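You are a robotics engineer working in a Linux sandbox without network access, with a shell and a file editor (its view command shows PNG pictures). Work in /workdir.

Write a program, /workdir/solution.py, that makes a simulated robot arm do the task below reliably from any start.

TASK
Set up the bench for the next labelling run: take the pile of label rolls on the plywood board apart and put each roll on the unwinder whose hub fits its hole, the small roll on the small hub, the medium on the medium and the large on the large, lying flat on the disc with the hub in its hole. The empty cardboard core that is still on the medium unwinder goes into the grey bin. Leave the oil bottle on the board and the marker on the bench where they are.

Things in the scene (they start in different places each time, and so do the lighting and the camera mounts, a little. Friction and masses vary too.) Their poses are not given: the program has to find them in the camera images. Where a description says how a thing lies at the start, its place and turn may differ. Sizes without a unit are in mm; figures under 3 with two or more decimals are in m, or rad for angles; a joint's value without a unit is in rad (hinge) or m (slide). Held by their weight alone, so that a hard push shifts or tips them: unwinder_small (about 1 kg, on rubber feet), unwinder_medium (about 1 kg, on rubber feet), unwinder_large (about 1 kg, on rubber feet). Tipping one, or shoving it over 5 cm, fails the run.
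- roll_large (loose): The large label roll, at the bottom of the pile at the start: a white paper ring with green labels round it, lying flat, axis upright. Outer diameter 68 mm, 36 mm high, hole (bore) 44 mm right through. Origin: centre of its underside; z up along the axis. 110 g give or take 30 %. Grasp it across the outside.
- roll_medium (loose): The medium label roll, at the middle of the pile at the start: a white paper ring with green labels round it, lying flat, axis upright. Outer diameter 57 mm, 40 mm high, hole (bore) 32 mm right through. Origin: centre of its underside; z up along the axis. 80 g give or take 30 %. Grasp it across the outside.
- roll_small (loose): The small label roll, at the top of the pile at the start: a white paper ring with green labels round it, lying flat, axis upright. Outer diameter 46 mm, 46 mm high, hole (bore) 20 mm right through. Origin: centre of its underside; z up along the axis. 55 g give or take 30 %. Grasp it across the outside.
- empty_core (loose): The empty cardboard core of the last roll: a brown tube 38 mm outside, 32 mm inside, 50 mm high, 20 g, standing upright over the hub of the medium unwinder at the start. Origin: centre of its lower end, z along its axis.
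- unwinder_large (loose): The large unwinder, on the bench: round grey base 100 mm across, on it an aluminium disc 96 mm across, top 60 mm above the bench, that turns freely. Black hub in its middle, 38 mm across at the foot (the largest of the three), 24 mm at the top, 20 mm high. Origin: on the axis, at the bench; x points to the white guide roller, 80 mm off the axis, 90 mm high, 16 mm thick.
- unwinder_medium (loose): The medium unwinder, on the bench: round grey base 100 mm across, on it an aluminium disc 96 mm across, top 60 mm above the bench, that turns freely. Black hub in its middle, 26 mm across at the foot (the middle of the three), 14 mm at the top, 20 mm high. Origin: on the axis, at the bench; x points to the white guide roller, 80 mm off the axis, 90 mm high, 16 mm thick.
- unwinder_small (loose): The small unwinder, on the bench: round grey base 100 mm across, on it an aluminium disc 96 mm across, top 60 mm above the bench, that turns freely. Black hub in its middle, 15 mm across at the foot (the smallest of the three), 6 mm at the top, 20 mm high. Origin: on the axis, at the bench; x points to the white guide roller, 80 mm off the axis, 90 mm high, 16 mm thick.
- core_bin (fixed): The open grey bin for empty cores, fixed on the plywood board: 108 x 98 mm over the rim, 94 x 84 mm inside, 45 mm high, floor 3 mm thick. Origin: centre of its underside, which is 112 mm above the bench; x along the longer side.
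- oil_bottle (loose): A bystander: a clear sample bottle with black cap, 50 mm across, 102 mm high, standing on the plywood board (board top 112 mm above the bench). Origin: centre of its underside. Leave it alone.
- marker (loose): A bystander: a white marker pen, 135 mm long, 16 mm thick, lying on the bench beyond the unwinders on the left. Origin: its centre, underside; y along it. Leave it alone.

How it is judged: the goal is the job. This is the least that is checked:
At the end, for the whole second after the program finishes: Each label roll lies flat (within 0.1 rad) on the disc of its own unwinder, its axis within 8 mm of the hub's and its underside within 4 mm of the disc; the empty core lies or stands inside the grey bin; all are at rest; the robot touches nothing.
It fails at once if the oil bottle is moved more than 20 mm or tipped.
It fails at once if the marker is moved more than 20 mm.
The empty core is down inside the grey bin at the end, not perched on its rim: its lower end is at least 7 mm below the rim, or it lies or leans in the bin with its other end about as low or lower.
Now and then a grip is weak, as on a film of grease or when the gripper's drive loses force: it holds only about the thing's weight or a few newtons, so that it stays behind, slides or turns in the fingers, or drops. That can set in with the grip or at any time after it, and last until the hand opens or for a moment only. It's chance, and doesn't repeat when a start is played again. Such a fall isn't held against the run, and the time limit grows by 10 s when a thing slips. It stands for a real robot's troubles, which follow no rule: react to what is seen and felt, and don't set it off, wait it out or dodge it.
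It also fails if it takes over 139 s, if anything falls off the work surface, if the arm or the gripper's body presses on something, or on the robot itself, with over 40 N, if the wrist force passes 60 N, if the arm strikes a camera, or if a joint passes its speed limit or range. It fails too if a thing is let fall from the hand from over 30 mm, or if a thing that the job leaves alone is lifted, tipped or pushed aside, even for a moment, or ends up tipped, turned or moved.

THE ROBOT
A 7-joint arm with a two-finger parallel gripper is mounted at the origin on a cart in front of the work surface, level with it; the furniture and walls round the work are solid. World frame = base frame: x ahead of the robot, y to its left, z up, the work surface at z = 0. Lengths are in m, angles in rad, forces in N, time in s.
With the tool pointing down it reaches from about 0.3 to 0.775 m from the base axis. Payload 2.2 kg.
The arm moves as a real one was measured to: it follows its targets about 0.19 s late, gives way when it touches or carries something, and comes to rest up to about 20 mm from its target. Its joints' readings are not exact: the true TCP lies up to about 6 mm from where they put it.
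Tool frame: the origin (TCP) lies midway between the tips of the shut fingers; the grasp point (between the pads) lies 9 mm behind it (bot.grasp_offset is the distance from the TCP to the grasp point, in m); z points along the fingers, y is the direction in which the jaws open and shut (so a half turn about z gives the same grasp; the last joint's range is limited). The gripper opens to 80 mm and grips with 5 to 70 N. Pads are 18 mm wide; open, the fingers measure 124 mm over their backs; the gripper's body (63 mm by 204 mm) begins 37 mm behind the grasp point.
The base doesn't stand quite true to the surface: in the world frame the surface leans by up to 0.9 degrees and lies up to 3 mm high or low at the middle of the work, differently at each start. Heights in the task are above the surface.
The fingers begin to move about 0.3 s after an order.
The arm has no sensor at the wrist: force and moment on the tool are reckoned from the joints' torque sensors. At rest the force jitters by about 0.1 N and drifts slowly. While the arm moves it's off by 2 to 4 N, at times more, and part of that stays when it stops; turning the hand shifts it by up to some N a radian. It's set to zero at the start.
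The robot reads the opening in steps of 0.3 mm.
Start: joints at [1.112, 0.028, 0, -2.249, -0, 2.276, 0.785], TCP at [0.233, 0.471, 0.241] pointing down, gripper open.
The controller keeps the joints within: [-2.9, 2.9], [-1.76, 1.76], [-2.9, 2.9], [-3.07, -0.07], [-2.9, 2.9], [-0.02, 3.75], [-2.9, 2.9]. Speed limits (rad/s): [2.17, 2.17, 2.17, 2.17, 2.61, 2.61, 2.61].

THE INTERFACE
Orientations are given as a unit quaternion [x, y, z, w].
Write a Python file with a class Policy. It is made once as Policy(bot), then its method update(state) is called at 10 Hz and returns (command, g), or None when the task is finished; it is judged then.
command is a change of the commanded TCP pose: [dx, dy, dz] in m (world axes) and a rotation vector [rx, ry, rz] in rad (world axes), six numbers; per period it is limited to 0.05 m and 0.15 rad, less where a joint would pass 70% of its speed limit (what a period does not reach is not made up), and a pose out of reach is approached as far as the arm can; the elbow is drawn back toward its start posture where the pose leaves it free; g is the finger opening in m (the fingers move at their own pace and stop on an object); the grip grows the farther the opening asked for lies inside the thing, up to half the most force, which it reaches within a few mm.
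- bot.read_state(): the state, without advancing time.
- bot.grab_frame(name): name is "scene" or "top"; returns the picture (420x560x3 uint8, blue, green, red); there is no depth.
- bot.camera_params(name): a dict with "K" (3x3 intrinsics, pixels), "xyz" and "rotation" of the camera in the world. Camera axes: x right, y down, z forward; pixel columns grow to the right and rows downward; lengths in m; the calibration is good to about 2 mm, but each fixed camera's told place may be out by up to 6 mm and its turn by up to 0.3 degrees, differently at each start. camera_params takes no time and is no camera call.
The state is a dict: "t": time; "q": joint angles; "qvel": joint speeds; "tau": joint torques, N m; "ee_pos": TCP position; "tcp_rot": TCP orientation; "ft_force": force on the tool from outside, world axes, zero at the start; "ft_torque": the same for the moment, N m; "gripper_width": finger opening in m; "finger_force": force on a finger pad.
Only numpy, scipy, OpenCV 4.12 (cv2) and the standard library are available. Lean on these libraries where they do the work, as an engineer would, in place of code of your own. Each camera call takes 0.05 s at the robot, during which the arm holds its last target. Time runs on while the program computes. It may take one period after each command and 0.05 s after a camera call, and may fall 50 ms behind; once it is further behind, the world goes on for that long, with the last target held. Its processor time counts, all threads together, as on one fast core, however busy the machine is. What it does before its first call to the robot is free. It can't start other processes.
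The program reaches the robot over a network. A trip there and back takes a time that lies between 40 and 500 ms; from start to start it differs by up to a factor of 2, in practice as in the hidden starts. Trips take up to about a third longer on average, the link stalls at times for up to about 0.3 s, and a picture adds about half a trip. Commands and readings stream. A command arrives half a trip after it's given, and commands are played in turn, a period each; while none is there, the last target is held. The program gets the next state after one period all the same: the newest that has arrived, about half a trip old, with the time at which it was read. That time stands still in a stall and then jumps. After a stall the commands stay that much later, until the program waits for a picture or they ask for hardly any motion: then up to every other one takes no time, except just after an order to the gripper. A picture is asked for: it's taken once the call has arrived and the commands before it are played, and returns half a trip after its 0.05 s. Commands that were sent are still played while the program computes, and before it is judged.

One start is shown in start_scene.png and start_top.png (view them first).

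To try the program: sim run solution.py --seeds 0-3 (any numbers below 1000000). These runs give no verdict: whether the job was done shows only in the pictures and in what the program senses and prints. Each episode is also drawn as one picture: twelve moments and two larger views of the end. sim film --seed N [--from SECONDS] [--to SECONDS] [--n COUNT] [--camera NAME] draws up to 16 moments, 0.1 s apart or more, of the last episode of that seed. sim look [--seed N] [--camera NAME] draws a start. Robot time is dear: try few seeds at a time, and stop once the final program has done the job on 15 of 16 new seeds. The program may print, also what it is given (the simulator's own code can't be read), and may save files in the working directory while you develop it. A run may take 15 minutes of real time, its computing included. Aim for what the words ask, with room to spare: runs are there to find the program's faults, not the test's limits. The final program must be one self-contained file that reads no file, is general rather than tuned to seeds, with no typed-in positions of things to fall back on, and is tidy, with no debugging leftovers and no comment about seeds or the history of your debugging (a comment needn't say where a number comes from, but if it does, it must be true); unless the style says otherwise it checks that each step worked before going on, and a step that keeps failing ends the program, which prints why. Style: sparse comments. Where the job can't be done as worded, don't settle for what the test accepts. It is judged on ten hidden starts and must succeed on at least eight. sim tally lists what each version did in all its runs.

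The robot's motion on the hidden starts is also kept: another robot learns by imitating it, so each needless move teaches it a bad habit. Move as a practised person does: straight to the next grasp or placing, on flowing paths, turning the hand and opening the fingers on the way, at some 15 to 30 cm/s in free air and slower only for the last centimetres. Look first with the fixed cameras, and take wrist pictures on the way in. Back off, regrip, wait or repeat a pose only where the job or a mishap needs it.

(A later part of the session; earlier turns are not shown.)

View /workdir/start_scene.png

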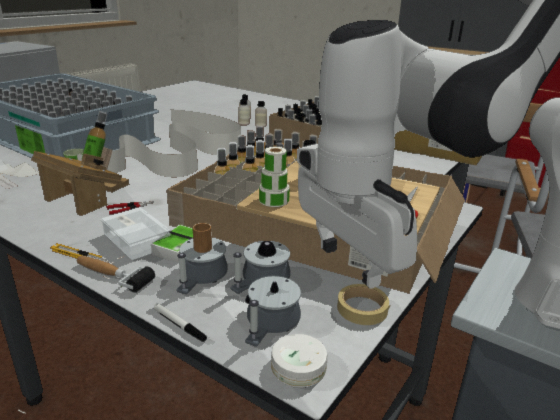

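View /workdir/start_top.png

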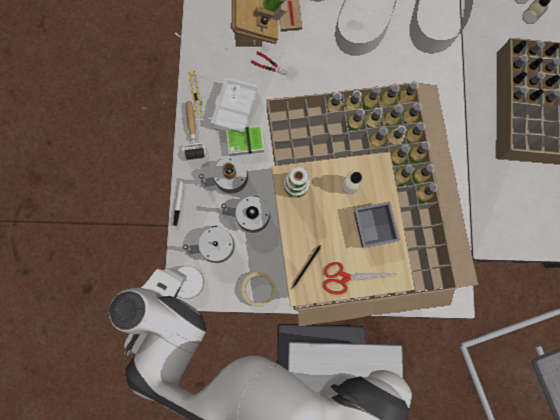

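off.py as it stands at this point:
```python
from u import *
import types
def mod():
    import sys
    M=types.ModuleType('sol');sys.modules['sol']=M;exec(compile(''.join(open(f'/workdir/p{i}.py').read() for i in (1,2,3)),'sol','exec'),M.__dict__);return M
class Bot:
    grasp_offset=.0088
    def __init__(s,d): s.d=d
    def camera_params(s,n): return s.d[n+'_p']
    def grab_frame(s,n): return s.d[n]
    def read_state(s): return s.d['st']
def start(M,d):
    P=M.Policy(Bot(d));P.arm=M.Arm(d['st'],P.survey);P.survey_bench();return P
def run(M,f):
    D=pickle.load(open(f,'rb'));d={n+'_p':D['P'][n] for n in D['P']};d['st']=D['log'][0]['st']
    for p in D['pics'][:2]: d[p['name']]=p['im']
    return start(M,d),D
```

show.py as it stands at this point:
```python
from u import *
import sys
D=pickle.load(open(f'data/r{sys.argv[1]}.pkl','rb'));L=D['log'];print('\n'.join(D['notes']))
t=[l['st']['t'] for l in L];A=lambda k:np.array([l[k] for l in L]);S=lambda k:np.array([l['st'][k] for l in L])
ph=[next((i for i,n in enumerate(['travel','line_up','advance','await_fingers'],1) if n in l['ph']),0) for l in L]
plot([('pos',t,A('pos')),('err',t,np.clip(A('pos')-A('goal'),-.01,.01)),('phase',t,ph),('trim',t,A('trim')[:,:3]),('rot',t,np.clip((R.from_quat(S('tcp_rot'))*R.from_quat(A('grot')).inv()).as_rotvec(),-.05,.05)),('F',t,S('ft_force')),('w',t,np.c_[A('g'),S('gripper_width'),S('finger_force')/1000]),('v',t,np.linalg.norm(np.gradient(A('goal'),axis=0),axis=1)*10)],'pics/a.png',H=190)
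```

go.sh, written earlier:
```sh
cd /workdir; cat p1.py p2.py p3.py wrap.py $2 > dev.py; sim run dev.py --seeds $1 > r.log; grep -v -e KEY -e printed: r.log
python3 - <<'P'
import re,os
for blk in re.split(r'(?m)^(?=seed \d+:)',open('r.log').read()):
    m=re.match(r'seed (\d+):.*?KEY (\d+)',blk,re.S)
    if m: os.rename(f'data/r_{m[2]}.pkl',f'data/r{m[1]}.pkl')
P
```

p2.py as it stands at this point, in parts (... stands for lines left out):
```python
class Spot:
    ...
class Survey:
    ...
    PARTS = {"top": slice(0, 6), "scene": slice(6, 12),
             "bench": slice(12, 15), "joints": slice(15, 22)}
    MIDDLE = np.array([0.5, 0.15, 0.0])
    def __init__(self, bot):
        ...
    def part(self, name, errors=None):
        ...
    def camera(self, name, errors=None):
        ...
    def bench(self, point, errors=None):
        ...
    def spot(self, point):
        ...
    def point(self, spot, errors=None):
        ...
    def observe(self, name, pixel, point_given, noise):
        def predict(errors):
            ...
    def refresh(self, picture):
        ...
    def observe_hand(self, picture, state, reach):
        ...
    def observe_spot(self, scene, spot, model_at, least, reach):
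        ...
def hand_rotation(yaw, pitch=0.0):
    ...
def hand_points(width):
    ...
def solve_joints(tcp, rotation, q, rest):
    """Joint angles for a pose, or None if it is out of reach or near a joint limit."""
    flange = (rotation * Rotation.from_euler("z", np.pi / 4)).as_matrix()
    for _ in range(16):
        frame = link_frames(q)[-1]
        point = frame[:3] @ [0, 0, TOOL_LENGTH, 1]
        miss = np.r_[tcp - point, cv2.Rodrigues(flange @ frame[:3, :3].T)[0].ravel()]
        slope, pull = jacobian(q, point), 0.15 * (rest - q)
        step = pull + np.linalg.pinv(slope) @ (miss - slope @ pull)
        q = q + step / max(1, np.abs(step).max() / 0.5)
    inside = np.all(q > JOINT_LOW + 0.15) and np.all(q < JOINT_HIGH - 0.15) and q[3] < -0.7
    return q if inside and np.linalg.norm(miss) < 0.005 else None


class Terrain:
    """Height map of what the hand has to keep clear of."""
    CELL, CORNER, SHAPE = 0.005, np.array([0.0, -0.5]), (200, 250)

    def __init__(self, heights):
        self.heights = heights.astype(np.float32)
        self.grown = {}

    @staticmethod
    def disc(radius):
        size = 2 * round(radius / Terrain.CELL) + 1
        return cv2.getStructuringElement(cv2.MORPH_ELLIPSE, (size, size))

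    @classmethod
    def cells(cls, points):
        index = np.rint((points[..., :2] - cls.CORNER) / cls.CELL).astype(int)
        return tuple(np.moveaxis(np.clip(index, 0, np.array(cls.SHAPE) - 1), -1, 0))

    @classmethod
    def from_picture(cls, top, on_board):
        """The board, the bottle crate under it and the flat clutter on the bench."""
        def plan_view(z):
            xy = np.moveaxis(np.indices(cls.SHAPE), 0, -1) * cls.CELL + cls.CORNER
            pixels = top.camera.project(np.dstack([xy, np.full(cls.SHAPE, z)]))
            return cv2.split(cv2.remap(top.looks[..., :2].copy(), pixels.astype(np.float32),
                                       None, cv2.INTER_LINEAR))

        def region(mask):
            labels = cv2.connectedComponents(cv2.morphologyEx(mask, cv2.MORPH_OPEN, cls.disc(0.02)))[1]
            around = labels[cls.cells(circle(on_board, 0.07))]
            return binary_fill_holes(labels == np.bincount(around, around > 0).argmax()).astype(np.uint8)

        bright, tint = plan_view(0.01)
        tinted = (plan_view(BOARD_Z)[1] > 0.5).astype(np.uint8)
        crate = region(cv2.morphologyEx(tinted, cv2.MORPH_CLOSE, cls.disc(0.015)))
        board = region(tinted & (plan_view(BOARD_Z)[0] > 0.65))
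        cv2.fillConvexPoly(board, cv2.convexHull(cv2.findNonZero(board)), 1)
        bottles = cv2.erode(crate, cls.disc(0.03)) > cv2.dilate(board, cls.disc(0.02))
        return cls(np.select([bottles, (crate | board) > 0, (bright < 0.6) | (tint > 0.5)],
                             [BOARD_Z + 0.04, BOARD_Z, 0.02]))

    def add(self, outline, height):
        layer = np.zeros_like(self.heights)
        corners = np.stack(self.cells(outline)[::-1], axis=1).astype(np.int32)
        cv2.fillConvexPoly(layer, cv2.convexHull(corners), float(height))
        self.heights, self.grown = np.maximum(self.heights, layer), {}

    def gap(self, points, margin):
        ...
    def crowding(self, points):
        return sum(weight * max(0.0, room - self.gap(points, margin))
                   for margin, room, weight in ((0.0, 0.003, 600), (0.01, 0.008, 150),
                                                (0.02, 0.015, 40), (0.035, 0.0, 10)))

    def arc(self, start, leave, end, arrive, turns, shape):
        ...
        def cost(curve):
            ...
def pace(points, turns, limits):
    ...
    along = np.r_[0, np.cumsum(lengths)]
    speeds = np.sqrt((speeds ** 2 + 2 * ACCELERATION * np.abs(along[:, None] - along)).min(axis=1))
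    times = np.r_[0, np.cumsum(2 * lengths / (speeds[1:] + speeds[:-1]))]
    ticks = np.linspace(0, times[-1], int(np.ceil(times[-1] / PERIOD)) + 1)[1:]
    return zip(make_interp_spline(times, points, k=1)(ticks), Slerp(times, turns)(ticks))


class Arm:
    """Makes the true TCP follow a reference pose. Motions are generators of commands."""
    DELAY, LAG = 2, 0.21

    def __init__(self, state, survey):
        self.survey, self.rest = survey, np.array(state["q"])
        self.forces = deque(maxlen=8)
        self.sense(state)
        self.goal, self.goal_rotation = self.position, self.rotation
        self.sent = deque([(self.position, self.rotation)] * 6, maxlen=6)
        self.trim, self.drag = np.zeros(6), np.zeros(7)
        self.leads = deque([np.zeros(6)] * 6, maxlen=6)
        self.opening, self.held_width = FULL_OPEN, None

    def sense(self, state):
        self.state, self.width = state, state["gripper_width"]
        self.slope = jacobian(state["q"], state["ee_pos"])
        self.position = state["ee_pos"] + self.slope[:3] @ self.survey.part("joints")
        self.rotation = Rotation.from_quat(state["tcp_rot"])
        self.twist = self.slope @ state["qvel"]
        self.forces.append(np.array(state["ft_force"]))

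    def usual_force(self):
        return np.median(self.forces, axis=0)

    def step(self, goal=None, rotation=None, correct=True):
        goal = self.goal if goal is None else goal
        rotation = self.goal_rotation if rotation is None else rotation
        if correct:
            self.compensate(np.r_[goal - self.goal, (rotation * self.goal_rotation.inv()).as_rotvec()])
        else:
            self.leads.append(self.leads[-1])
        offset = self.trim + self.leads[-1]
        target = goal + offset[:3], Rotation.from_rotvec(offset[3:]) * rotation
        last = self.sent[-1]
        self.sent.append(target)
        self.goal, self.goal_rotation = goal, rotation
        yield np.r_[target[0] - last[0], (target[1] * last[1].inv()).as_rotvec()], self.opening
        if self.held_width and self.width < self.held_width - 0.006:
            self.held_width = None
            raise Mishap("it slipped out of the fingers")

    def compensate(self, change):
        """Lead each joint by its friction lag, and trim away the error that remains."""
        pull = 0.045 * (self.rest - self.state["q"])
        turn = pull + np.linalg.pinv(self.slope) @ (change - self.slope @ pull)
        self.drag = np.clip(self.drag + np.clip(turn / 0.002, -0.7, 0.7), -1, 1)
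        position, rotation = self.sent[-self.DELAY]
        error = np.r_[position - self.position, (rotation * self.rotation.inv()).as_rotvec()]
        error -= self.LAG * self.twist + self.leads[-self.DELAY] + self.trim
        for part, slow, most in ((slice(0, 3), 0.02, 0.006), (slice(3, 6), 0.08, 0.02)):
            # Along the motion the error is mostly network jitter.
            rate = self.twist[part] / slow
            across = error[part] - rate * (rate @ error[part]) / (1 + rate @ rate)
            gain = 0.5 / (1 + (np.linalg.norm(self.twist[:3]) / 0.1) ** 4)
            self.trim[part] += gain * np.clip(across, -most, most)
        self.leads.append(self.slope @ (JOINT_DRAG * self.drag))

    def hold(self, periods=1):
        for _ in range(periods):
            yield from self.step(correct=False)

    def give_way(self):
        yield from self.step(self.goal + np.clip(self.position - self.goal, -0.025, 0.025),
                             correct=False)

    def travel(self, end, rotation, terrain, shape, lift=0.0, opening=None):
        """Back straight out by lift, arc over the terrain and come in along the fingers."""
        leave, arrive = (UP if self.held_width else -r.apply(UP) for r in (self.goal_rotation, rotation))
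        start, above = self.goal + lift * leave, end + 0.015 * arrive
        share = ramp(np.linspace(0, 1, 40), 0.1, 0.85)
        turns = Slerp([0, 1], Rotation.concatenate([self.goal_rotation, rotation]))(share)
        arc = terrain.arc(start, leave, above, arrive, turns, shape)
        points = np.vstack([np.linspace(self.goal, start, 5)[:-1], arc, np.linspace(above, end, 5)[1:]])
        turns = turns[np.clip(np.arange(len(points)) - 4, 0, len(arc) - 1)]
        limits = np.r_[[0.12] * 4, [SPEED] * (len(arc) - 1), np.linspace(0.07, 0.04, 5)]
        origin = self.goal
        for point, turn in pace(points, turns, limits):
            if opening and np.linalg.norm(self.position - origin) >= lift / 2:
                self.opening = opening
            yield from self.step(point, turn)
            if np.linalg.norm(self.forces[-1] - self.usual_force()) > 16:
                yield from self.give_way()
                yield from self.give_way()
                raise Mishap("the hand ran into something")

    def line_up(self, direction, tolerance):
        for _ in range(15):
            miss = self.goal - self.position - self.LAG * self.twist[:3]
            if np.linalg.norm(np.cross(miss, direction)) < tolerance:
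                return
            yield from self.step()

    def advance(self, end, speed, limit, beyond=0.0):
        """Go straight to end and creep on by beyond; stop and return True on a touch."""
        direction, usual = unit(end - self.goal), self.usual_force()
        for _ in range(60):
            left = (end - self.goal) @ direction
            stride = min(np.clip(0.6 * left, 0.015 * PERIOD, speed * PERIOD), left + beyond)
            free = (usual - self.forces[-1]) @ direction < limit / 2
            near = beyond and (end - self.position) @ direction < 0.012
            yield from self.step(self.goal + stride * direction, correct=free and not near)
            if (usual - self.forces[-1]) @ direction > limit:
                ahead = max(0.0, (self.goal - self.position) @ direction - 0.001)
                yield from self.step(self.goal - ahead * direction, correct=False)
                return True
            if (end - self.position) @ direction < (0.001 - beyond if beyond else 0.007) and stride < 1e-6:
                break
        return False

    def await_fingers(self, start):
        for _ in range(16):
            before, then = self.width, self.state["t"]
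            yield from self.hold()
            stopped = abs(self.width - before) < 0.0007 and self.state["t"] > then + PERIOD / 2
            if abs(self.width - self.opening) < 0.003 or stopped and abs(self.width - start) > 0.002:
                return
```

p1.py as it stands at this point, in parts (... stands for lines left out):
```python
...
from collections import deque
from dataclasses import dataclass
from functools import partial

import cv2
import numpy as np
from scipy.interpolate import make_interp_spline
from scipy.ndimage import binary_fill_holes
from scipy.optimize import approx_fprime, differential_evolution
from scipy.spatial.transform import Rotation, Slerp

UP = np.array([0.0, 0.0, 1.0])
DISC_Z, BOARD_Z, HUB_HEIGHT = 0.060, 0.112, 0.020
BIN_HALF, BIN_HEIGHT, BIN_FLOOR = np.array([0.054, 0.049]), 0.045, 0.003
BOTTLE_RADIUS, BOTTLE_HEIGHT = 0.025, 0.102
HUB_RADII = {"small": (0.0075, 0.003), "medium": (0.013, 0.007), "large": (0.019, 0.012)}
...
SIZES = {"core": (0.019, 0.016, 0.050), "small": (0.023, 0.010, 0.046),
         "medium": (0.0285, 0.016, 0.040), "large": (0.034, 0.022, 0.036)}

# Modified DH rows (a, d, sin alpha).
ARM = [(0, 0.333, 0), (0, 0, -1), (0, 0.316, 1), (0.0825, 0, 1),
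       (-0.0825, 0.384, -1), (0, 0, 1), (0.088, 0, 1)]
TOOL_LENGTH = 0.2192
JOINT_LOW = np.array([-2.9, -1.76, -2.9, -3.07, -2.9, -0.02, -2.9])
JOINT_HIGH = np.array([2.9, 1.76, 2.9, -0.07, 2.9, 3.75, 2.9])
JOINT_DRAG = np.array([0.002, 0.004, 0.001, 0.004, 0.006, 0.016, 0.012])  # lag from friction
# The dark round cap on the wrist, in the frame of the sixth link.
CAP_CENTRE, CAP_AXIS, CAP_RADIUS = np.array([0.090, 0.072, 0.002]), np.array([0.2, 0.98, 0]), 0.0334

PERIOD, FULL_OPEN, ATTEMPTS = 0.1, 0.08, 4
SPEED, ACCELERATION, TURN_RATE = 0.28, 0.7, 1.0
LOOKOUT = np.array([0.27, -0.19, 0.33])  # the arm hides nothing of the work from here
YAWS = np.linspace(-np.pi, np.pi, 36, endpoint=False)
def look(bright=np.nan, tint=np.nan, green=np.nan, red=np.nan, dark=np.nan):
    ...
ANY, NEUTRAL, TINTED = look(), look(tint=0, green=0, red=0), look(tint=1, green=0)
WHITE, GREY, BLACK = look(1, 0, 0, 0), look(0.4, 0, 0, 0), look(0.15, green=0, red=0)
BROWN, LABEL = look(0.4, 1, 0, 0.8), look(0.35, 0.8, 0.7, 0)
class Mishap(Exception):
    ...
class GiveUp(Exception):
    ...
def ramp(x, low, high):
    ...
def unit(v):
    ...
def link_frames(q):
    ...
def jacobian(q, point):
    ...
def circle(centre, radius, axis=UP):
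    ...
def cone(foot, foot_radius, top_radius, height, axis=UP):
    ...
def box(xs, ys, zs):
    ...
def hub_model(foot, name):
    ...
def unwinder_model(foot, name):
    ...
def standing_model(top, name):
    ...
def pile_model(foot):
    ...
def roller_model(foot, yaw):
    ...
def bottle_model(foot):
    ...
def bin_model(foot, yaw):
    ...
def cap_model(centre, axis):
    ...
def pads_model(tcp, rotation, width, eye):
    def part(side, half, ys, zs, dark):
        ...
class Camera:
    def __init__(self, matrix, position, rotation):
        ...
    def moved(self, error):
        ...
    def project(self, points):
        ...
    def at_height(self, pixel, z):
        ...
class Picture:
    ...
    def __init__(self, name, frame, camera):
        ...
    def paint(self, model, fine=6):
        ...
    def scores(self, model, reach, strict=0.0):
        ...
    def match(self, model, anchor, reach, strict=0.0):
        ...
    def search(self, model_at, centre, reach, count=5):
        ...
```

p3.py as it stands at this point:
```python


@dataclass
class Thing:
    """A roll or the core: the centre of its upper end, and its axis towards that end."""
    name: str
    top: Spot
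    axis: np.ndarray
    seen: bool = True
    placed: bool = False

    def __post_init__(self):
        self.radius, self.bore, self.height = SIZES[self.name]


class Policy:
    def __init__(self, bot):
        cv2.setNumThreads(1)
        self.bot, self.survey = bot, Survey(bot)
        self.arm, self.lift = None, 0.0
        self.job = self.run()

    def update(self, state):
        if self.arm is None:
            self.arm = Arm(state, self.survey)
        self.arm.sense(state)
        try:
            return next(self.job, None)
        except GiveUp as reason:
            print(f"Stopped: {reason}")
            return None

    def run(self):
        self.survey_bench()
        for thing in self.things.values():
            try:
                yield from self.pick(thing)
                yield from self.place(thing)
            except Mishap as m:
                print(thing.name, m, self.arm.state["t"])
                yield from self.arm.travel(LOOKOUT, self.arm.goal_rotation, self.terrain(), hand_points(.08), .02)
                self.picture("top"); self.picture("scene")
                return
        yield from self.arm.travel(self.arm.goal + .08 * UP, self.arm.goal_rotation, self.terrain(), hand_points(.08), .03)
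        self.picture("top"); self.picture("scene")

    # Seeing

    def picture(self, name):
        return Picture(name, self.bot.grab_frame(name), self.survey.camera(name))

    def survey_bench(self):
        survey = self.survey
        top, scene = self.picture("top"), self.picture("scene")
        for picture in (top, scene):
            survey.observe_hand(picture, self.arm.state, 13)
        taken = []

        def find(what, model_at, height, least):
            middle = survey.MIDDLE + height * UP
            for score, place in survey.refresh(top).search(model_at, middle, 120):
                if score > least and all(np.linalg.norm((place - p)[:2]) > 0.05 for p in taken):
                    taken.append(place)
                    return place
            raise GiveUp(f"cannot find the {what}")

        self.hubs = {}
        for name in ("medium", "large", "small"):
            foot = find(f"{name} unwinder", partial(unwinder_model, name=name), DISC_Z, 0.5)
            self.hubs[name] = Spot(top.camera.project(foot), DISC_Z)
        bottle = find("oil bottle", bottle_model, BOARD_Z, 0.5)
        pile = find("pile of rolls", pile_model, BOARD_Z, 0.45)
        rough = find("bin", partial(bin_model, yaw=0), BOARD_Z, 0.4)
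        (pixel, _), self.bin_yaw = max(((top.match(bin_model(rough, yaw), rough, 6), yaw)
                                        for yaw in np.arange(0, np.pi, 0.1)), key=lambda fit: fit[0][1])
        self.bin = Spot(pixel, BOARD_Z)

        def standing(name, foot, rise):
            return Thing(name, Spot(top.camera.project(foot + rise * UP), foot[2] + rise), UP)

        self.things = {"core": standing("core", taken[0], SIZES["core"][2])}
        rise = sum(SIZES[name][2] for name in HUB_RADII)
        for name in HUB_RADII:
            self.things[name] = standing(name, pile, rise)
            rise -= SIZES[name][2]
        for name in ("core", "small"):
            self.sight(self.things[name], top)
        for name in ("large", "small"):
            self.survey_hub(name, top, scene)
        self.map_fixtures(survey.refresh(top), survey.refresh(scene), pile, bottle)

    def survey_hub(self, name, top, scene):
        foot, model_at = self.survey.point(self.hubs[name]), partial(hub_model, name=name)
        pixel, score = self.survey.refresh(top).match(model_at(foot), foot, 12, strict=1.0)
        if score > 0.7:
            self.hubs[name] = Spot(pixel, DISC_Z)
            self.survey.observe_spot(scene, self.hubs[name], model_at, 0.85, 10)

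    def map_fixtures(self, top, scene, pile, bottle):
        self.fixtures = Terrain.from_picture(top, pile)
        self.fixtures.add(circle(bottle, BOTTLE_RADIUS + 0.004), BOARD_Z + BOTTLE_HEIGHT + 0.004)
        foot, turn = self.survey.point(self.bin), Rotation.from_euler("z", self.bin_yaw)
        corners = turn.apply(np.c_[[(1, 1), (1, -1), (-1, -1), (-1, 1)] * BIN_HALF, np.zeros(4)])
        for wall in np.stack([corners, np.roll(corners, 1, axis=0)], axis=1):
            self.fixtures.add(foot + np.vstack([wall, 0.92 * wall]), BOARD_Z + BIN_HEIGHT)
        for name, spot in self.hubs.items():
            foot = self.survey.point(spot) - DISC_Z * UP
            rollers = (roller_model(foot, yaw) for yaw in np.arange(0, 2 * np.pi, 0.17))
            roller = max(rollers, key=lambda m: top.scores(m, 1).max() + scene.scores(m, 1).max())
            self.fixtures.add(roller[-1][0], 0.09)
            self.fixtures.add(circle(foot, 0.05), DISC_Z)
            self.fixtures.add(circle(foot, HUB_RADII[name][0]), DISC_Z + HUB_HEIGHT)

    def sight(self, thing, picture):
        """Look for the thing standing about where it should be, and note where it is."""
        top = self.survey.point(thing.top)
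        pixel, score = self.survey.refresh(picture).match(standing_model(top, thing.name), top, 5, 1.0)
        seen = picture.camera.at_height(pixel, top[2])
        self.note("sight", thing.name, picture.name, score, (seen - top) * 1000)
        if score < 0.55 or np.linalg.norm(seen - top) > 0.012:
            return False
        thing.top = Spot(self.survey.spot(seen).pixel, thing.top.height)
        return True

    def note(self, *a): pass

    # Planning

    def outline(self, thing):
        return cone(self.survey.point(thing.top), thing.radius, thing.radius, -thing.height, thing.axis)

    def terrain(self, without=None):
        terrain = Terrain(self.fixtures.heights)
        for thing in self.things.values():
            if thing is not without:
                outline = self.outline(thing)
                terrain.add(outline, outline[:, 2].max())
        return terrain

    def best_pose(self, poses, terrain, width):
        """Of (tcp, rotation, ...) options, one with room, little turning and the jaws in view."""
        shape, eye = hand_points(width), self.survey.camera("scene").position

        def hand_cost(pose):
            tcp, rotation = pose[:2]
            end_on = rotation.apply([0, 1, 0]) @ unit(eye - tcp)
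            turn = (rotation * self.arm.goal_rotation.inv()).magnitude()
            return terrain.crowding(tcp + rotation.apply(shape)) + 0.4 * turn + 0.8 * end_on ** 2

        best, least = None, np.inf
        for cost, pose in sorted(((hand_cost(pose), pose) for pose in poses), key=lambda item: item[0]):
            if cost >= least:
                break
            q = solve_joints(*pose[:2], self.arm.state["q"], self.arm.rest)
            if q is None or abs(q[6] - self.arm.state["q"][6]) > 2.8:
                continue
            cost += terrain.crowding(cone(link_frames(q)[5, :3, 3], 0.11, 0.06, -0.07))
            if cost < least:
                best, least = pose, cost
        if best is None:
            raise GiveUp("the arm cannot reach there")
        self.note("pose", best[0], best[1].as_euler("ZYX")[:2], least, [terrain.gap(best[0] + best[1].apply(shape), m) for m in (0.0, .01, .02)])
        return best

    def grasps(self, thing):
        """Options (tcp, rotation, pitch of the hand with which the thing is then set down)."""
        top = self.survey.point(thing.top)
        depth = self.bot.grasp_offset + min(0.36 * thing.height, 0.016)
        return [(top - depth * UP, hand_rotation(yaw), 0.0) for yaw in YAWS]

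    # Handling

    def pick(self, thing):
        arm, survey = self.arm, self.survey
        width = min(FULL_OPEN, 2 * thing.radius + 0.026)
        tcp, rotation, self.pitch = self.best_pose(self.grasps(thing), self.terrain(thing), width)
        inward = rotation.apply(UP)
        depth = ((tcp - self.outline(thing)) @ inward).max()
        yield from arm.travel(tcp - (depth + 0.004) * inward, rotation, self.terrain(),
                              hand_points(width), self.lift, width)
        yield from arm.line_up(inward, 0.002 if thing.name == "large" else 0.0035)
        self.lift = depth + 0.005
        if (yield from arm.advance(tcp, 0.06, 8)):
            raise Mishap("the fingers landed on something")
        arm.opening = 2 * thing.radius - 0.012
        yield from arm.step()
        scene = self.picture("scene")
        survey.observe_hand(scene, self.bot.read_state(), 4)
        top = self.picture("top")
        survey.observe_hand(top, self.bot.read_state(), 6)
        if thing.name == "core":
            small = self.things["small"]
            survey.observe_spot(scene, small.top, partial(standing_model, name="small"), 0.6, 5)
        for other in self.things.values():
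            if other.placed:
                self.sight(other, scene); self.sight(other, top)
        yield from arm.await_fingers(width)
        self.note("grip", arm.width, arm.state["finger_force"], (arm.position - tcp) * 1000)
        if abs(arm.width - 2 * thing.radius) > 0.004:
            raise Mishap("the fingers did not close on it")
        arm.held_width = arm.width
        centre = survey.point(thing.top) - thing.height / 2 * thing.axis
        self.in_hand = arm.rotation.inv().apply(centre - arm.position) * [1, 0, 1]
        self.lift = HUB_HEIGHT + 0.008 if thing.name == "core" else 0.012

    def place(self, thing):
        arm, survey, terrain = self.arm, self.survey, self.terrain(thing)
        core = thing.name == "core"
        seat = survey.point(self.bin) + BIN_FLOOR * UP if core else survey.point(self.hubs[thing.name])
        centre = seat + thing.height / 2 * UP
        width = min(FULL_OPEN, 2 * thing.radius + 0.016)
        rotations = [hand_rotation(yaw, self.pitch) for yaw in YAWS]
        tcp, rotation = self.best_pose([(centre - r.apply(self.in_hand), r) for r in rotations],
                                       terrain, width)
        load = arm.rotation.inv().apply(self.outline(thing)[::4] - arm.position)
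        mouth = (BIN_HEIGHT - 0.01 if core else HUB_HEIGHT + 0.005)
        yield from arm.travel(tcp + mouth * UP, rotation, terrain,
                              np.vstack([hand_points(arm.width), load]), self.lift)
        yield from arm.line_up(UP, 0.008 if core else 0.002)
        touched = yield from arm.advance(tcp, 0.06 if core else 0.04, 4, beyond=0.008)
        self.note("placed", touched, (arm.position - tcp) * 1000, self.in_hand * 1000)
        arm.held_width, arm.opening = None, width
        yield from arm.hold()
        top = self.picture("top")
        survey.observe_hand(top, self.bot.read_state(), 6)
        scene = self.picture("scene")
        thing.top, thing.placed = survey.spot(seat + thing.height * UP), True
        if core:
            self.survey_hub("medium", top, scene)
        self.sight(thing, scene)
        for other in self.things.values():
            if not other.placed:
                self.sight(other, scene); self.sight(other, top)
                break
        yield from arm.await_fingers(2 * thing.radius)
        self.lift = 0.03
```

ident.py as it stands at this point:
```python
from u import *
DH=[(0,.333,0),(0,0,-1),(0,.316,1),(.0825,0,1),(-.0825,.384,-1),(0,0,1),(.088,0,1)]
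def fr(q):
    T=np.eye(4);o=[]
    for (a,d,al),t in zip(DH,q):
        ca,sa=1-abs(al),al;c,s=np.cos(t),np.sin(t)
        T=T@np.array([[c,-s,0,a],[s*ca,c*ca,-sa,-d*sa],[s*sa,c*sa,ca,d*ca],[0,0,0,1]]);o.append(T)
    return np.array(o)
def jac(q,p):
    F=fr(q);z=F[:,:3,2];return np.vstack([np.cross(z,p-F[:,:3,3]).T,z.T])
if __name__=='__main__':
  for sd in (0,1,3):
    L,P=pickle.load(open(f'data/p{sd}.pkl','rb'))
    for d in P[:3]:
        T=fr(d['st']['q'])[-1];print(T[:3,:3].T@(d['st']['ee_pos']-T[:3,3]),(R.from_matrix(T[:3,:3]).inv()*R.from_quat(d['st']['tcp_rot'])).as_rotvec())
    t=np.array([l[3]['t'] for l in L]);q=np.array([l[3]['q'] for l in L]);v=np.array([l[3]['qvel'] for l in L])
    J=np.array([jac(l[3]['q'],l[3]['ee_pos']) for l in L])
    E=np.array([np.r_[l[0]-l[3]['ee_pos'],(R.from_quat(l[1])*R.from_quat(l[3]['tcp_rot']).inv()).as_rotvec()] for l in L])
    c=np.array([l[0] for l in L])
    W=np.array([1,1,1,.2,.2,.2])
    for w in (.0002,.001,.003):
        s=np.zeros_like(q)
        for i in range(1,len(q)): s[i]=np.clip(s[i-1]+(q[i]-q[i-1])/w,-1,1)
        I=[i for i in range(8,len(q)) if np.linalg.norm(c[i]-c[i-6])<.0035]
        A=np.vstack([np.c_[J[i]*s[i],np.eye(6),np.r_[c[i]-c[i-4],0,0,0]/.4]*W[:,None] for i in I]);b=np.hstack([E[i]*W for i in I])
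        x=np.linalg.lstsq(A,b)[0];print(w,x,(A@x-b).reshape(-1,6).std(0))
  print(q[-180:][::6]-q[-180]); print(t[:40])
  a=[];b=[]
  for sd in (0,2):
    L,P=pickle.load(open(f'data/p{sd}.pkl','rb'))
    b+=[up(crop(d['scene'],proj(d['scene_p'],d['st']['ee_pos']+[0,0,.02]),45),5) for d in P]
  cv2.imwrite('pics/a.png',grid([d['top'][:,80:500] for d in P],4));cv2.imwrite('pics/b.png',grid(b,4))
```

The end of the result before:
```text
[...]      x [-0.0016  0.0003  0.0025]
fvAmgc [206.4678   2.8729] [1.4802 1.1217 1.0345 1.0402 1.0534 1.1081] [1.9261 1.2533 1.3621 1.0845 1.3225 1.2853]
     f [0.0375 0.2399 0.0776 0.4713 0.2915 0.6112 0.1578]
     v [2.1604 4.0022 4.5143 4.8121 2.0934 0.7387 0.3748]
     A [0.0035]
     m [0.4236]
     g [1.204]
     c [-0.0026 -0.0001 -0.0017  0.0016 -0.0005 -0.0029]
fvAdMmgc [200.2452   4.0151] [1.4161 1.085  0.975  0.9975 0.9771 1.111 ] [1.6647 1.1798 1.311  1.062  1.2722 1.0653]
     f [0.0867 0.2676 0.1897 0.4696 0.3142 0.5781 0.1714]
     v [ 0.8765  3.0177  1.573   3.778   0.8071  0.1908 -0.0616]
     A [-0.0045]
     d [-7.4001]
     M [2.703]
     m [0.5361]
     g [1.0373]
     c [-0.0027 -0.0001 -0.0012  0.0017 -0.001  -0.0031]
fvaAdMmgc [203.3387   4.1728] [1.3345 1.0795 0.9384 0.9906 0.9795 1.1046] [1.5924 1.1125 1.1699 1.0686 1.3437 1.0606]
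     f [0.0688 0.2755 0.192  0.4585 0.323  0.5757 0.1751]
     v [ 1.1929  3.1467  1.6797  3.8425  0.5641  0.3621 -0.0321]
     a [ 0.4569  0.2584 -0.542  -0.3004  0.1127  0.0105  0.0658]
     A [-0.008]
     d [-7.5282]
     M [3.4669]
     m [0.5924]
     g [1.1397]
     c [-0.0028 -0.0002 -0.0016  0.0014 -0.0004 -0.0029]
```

```bash
cd /workdir; python3 - <<'E'
s=open('p2.py').read()
a=s.index("    @classmethod\n    def from_picture");b=s.index("    def add(self")
s=s[:a]+'''    @classmethod
    def from_picture(cls, top, on_board):
        """The crate that carries the board, and the flat clutter on the bench."""
        xy = np.moveaxis(np.indices(cls.SHAPE), 0, -1) * cls.CELL + cls.CORNER

        def plan_view(z):
            pixels = top.camera.project(np.dstack([xy, np.full(cls.SHAPE, z)]))
            return cv2.split(cv2.remap(top.looks[..., :4].copy(), pixels.astype(np.float32),
                                       None, cv2.INTER_LINEAR))

        edges = cv2.morphologyEx(plan_view(0.01)[0], cv2.MORPH_GRADIENT, np.ones((2, 2)))
        terrain = cls(cv2.morphologyEx(0.016 * (edges > 0.07), cv2.MORPH_CLOSE, cls.disc(0.01)))
        bright, tint, green, _ = plan_view(BOARD_Z)
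        wood = np.uint8((tint > 0.5) & (green < 0.3) & (bright > 0.55))
        wood = cv2.morphologyEx(wood, cv2.MORPH_OPEN, cls.disc(0.01))
        labels = cv2.connectedComponents(cv2.dilate(wood, cls.disc(0.025)))[1]
        around = labels[cls.cells(on_board)]
        crate = (labels == np.bincount(around, around > 0).argmax()) & (wood > 0)
        terrain.add(np.vstack([xy[crate], on_board[:, :2]]), BOARD_Z)
        return terrain

'''+s[b:]
s=s.replace("((0.0, 0.003, 600), (0.01, 0.008, 150),\n                                                (0.02, 0.015, 40), (0.035, 0.0, 10))","((0.0, 0.003, 600), (0.005, 0.005, 300), (0.01, 0.008, 100),\n                                                (0.02, 0.012, 30), (0.035, 0.0, 10))")
a=s.index("class Arm:")
s=s[:a]+'''class Arm:
    """Makes the true TCP follow a goal pose. Its motions are generators of commands."""
    # Compliance, friction, damping and standing error, fitted to recorded moves.
    JOINT_SPRING = np.diag([40, 30, 50, 25, 35, 25, 10])
    TOOL_SPRING = np.diag([150, 150, 150, 1, 1, 1])
    FRICTION = np.array([0.05, 0.19, 0.05, 0.39, 0.26, 0.55, 0.13])
    DAMPING = np.array([3.1, 4.3, 4.9, 4.8, 2.3, 1.1, 0.44])
    SAG = np.array([-0.0013, 0.0003, 0.0021, 0.0033, -0.0066, -0.0031])
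    SCALE = np.array([1, 1, 1, 0.15, 0.15, 0.15])

    def __init__(self, state, survey):
        self.survey, self.rest = survey, np.array(state["q"])
        self.forces = deque(maxlen=8)
        self.sense(state)
        self.goal, self.goal_rotation = self.sent = self.position, self.rotation
        self.trim, self.lead, self.drag = self.SAG, np.zeros(6), np.zeros(7)
        self.history = deque([(self.goal, self.goal_rotation, self.trim)] * 9, maxlen=9)
        self.opening, self.held_width = FULL_OPEN, None

    def sense(self, state):
        self.state, self.width = state, state["gripper_width"]
        self.slope = jacobian(state["q"], state["ee_pos"])
        self.position = state["ee_pos"] + self.slope[:3] @ self.survey.part("joints")
        self.rotation = Rotation.from_quat(state["tcp_rot"])
        self.speed = np.linalg.norm(self.slope[:3] @ state["qvel"])
        self.forces.append(np.array(state["ft_force"]))

    def usual_force(self):
        return np.median(self.forces, axis=0)

    def way_to(self, position, rotation):
        return np.r_[position - self.position, (rotation * self.rotation.inv()).as_rotvec()]

    def step(self, goal=None, rotation=None, correct=True):
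        goal = self.goal if goal is None else goal
        rotation = self.goal_rotation if rotation is None else rotation
        if correct:
            self.anticipate(goal, rotation)
            self.retrim()
        offset = self.trim + self.lead
        last, self.sent = self.sent, (goal + offset[:3], Rotation.from_rotvec(offset[3:]) * rotation)
        self.goal, self.goal_rotation = goal, rotation
        self.history.append((goal, rotation, self.trim))
        yield np.r_[self.sent[0] - last[0], (self.sent[1] * last[1].inv()).as_rotvec()], self.opening
        if self.held_width and self.width < self.held_width - 0.006:
            self.held_width = None
            raise Mishap("it slipped out of the fingers")

    def anticipate(self, goal, rotation):
        """Offset the target by what friction and damping will pull the tool off its path."""
        change = np.r_[goal - self.goal, (rotation * self.goal_rotation.inv()).as_rotvec()]
        q = self.state["q"] + np.linalg.pinv(self.slope) @ self.way_to(goal, rotation)
        slope, pull = jacobian(q, goal), 0.045 * (self.rest - q)
        turn = pull + np.linalg.pinv(slope) @ (change - slope @ pull)
        self.drag = np.clip(self.drag + np.clip(turn / 0.001, -0.8, 0.8), -1, 1)
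        give = slope @ np.linalg.inv(self.JOINT_SPRING + slope.T @ self.TOOL_SPRING @ slope)
        lag = give @ (self.DAMPING * turn / PERIOD)
        along = change * self.SCALE ** 2 / (np.sum((change * self.SCALE) ** 2) + 1e-8)
        self.lead = give @ (self.FRICTION * self.drag) + lag - change * (along @ lag)

    def retrim(self):
        """Trim away the distance to the recent path, which does not depend on the link's delay."""
        ways = [self.way_to(goal, rotation) for goal, rotation, _ in list(self.history)[:7]]
        ways = make_interp_spline(range(7), ways, k=1)(np.linspace(0, 6, 121))
        error = ways[np.argmin(np.linalg.norm(ways * self.SCALE, axis=1))]
        error -= self.trim - self.history[-5][2]
        slow, most = ramp(self.speed, 0.15, 0.08), 0.004 / self.SCALE
        self.trim = (self.trim + 0.35 * slow * np.clip(error, -most, most)
                     + 0.1 * (1 - slow) * (self.SAG - self.trim))

    def hold(self, periods=1):
        for _ in range(periods):
            yield from self.step(correct=False)

    def travel(self, end, rotation, terrain, shape, lift, opening=None):
        """Back straight out by lift, arc over the terrain and come straight in."""
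        leave, arrive = (UP if self.held_width else -r.apply(UP) for r in (self.goal_rotation, rotation))
        start, above = self.goal + lift * leave, end + 0.02 * arrive
        share = ramp(np.linspace(0, 1, 40), 0.1, 0.85)
        turns = Slerp([0, 1], Rotation.concatenate([self.goal_rotation, rotation]))(share)
        arc = terrain.arc(start, leave, above, arrive, turns, shape)
        points = np.vstack([np.linspace(self.goal, start, 5)[:-1], arc, np.linspace(above, end, 5)[1:]])
        turns = turns[np.clip(np.arange(len(points)) - 4, 0, len(arc) - 1)]
        limits = np.r_[[0.12] * 4, [SPEED] * (len(arc) - 1), np.linspace(0.07, 0.045, 5)]
        origin = self.goal
        for point, turn in pace(points, turns, limits):
            if opening and np.linalg.norm(self.position - origin) >= lift / 2:
                self.opening = opening
            yield from self.step(point, turn)
            if np.linalg.norm(self.forces[-1]) > np.linalg.norm(self.usual_force()) + 14:
                for point, turn, _ in list(self.history)[-2::-1]:
                    yield from self.step(point, turn, correct=False)
                raise Mishap("the hand ran into something")

    def line_up(self, direction, tolerance):
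        for _ in range(15):
            if np.linalg.norm(np.cross(self.goal - self.position, direction)) < tolerance:
                return
            yield from self.step()

    def advance(self, end, speed, limit, beyond=0.0):
        """Go straight to end and creep on by beyond; stop and return True on a touch."""
        direction, usual = unit(end - self.goal), self.usual_force()
        idle = 0
        while idle < 8:
            left = (end - self.goal) @ direction
            stride = min(np.clip(0.7 * left, 0.015 * PERIOD, speed * PERIOD), left + 2 * beyond)
            idle += stride < 1e-6
            to_go = (end - self.position) @ direction
            if to_go < -beyond or not beyond and idle and to_go < 0.012:
                break
            free = (usual - self.forces[-1]) @ direction < limit / 2 and left > -0.002
            yield from self.step(self.goal + stride * direction, correct=free)
            if (usual - self.forces[-1]) @ direction > limit:
                ahead = max(0.0, (self.goal - self.position) @ direction - 0.001)
                yield from self.step(self.goal - ahead * direction, correct=False)
                return True
        return False

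'''+s[s.index("    def await_fingers"):]
open('p2.py','w').write(s)
s=open('p1.py').read()
s=s.replace("from scipy.ndimage import binary_fill_holes\n","")
s='\n'.join(l for l in s.split('\n') if not l.startswith('JOINT_DRAG'))
open('p1.py','w').write(s)
s=open('p3.py').read()
s=s.replace("Terrain.from_picture(top, pile)","Terrain.from_picture(top, np.vstack([circle(p, 0.035) for p in (pile, self.survey.point(self.bin))]))")
s=s.replace('''        yield from arm.line_up(inward, 0.002 if thing.name == "large" else 0.0035)
''','''        yield from arm.line_up(inward, 0.8 * (width / 2 - thing.radius) - 0.0025)
''').replace('''something")
''','''something")
        yield from arm.line_up(inward, 0.003)
''').replace("0.008 if core else 0.002)","0.012 if core else 0.003)")
s=s.replace("self.sight(other, scene); ","").replace("        self.sight(thing, scene)\n","")
open('p3.py','w').write(s)
E
python3 - <<'E'
from off import *
M=mod();o=[]
for i in range(16):
    P=start(M,load(i));o.append(up(cv2.applyColorMap(np.uint8(P.terrain().heights[::-1,::-1][20:170,30:210]*1000),cv2.COLORMAP_TURBO),2))
cv2.imwrite('pics/b.png',grid(o,4))
E
bash go.sh 3-6; python3 show.py 6|grep -v -e 'sight core' -e obs; python3 show.py 5|grep -v -e 'sight core' -e obs;python3 show.py 4|grep -v -e 'sight core' -e obs;python3 show.py 3|grep -v -e 'sight core' -e obs
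```

View /workdir/pics/a.png

View /workdir/pics/b.png

```text
seed 3: stopped at 0.29 s: the program stopped with an error, or used up its computing time (0.29 s)
  peaks (forces smoothed over 0.04 s; joint_speed as a share of its limit): {'wrist_N': 0.06, 'joint_speed': 0.0}
    Traceback (most recent call last):
      File "/workdir/dev.py", line 837, in update
        s.log.append(dict(st=st,pos=s.arm.position,goal=s.arm.goal,grot=s.arm.goal_rotation.as_quat(),trim=s.arm.trim.copy(),lead=s.arm.leads[-1],g=s.arm.opening,ph=ph,held=s.arm.held_width))
                                                                                                                                  ^^^^^^^^^^^
    AttributeError: 'Arm' object has no attribute 'leads'. Did you mean: 'lead'?
seed 4: stopped at 0.31 s: the program stopped with an error, or used up its computing time (0.31 s)
  peaks (forces smoothed over 0.04 s; joint_speed as a share of its limit): {'wrist_N': 0.02, 'joint_speed': 0.0}
    Traceback (most recent call last):
      File "/workdir/dev.py", line 837, in update
        s.log.append(dict(st=st,pos=s.arm.position,goal=s.arm.goal,grot=s.arm.goal_rotation.as_quat(),trim=s.arm.trim.copy(),lead=s.arm.leads[-1],g=s.arm.opening,ph=ph,held=s.arm.held_width))
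                                                                                                                                  ^^^^^^^^^^^
    AttributeError: 'Arm' object has no attribute 'leads'. Did you mean: 'lead'?
seed 5: stopped at 0.51 s: the program stopped with an error, or used up its computing time (0.51 s)
  peaks (forces smoothed over 0.04 s; joint_speed as a share of its limit): {'wrist_N': 0.03, 'joint_speed': 0.0}
    Traceback (most recent call last):
      File "/workdir/dev.py", line 837, in update
        s.log.append(dict(st=st,pos=s.arm.position,goal=s.arm.goal,grot=s.arm.goal_rotation.as_quat(),trim=s.arm.trim.copy(),lead=s.arm.leads[-1],g=s.arm.opening,ph=ph,held=s.arm.held_width))
                                                                                                                                  ^^^^^^^^^^^
    AttributeError: 'Arm' object has no attribute 'leads'. Did you mean: 'lead'?
seed 6: stopped at 0.32 s: the program stopped with an error, or used up its computing time (0.32 s)
  peaks (forces smoothed over 0.04 s; joint_speed as a share of its limit): {'wrist_N': 0.04, 'joint_speed': 0.0}
    Traceback (most recent call last):
      File "/workdir/dev.py", line 837, in update
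        s.log.append(dict(st=st,pos=s.arm.position,goal=s.arm.goal,grot=s.arm.goal_rotation.as_quat(),trim=s.arm.trim.copy(),lead=s.arm.leads[-1],g=s.arm.opening,ph=ph,held=s.arm.held_width))
                                                                                                                                  ^^^^^^^^^^^
    AttributeError: 'Arm' object has no attribute 'leads'. Did you mean: 'lead'?
4 run
Traceback (most recent call last):
  File "/workdir/show.py", line 3, in <module>
    D=pickle.load(open(f'data/r{sys.argv[1]}.pkl','rb'));L=D['log'];print('\n'.join(D['notes']))
                  ~~~~^^^^^^^^^^^^^^^^^^^^^^^^^^^^^^^^^
FileNotFoundError: [Errno 2] No such file or directory: 'data/r6.pkl'
Traceback (most recent call last):
  File "/workdir/show.py", line 3, in <module>
    D=pickle.load(open(f'data/r{sys.argv[1]}.pkl','rb'));L=D['log'];print('\n'.join(D['notes']))
                  ~~~~^^^^^^^^^^^^^^^^^^^^^^^^^^^^^^^^^
FileNotFoundError: [Errno 2] No such file or directory: 'data/r5.pkl'
Traceback (most recent call last):
  File "/workdir/show.py", line 3, in <module>
    D=pickle.load(open(f'data/r{sys.argv[1]}.pkl','rb'));L=D['log'];print('\n'.join(D['notes']))
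                  ~~~~^^^^^^^^^^^^^^^^^^^^^^^^^^^^^^^^^
FileNotFoundError: [Errno 2] No such file or directory: 'data/r4.pkl'
Traceback (most recent call last):
  File "/workdir/show.py", line 3, in <module>
    D=pickle.load(open(f'data/r{sys.argv[1]}.pkl','rb'));L=D['log'];print('\n'.join(D['notes']))
                  ~~~~^^^^^^^^^^^^^^^^^^^^^^^^^^^^^^^^^
FileNotFoundError: [Errno 2] No such file or directory: 'data/r3.pkl'
```

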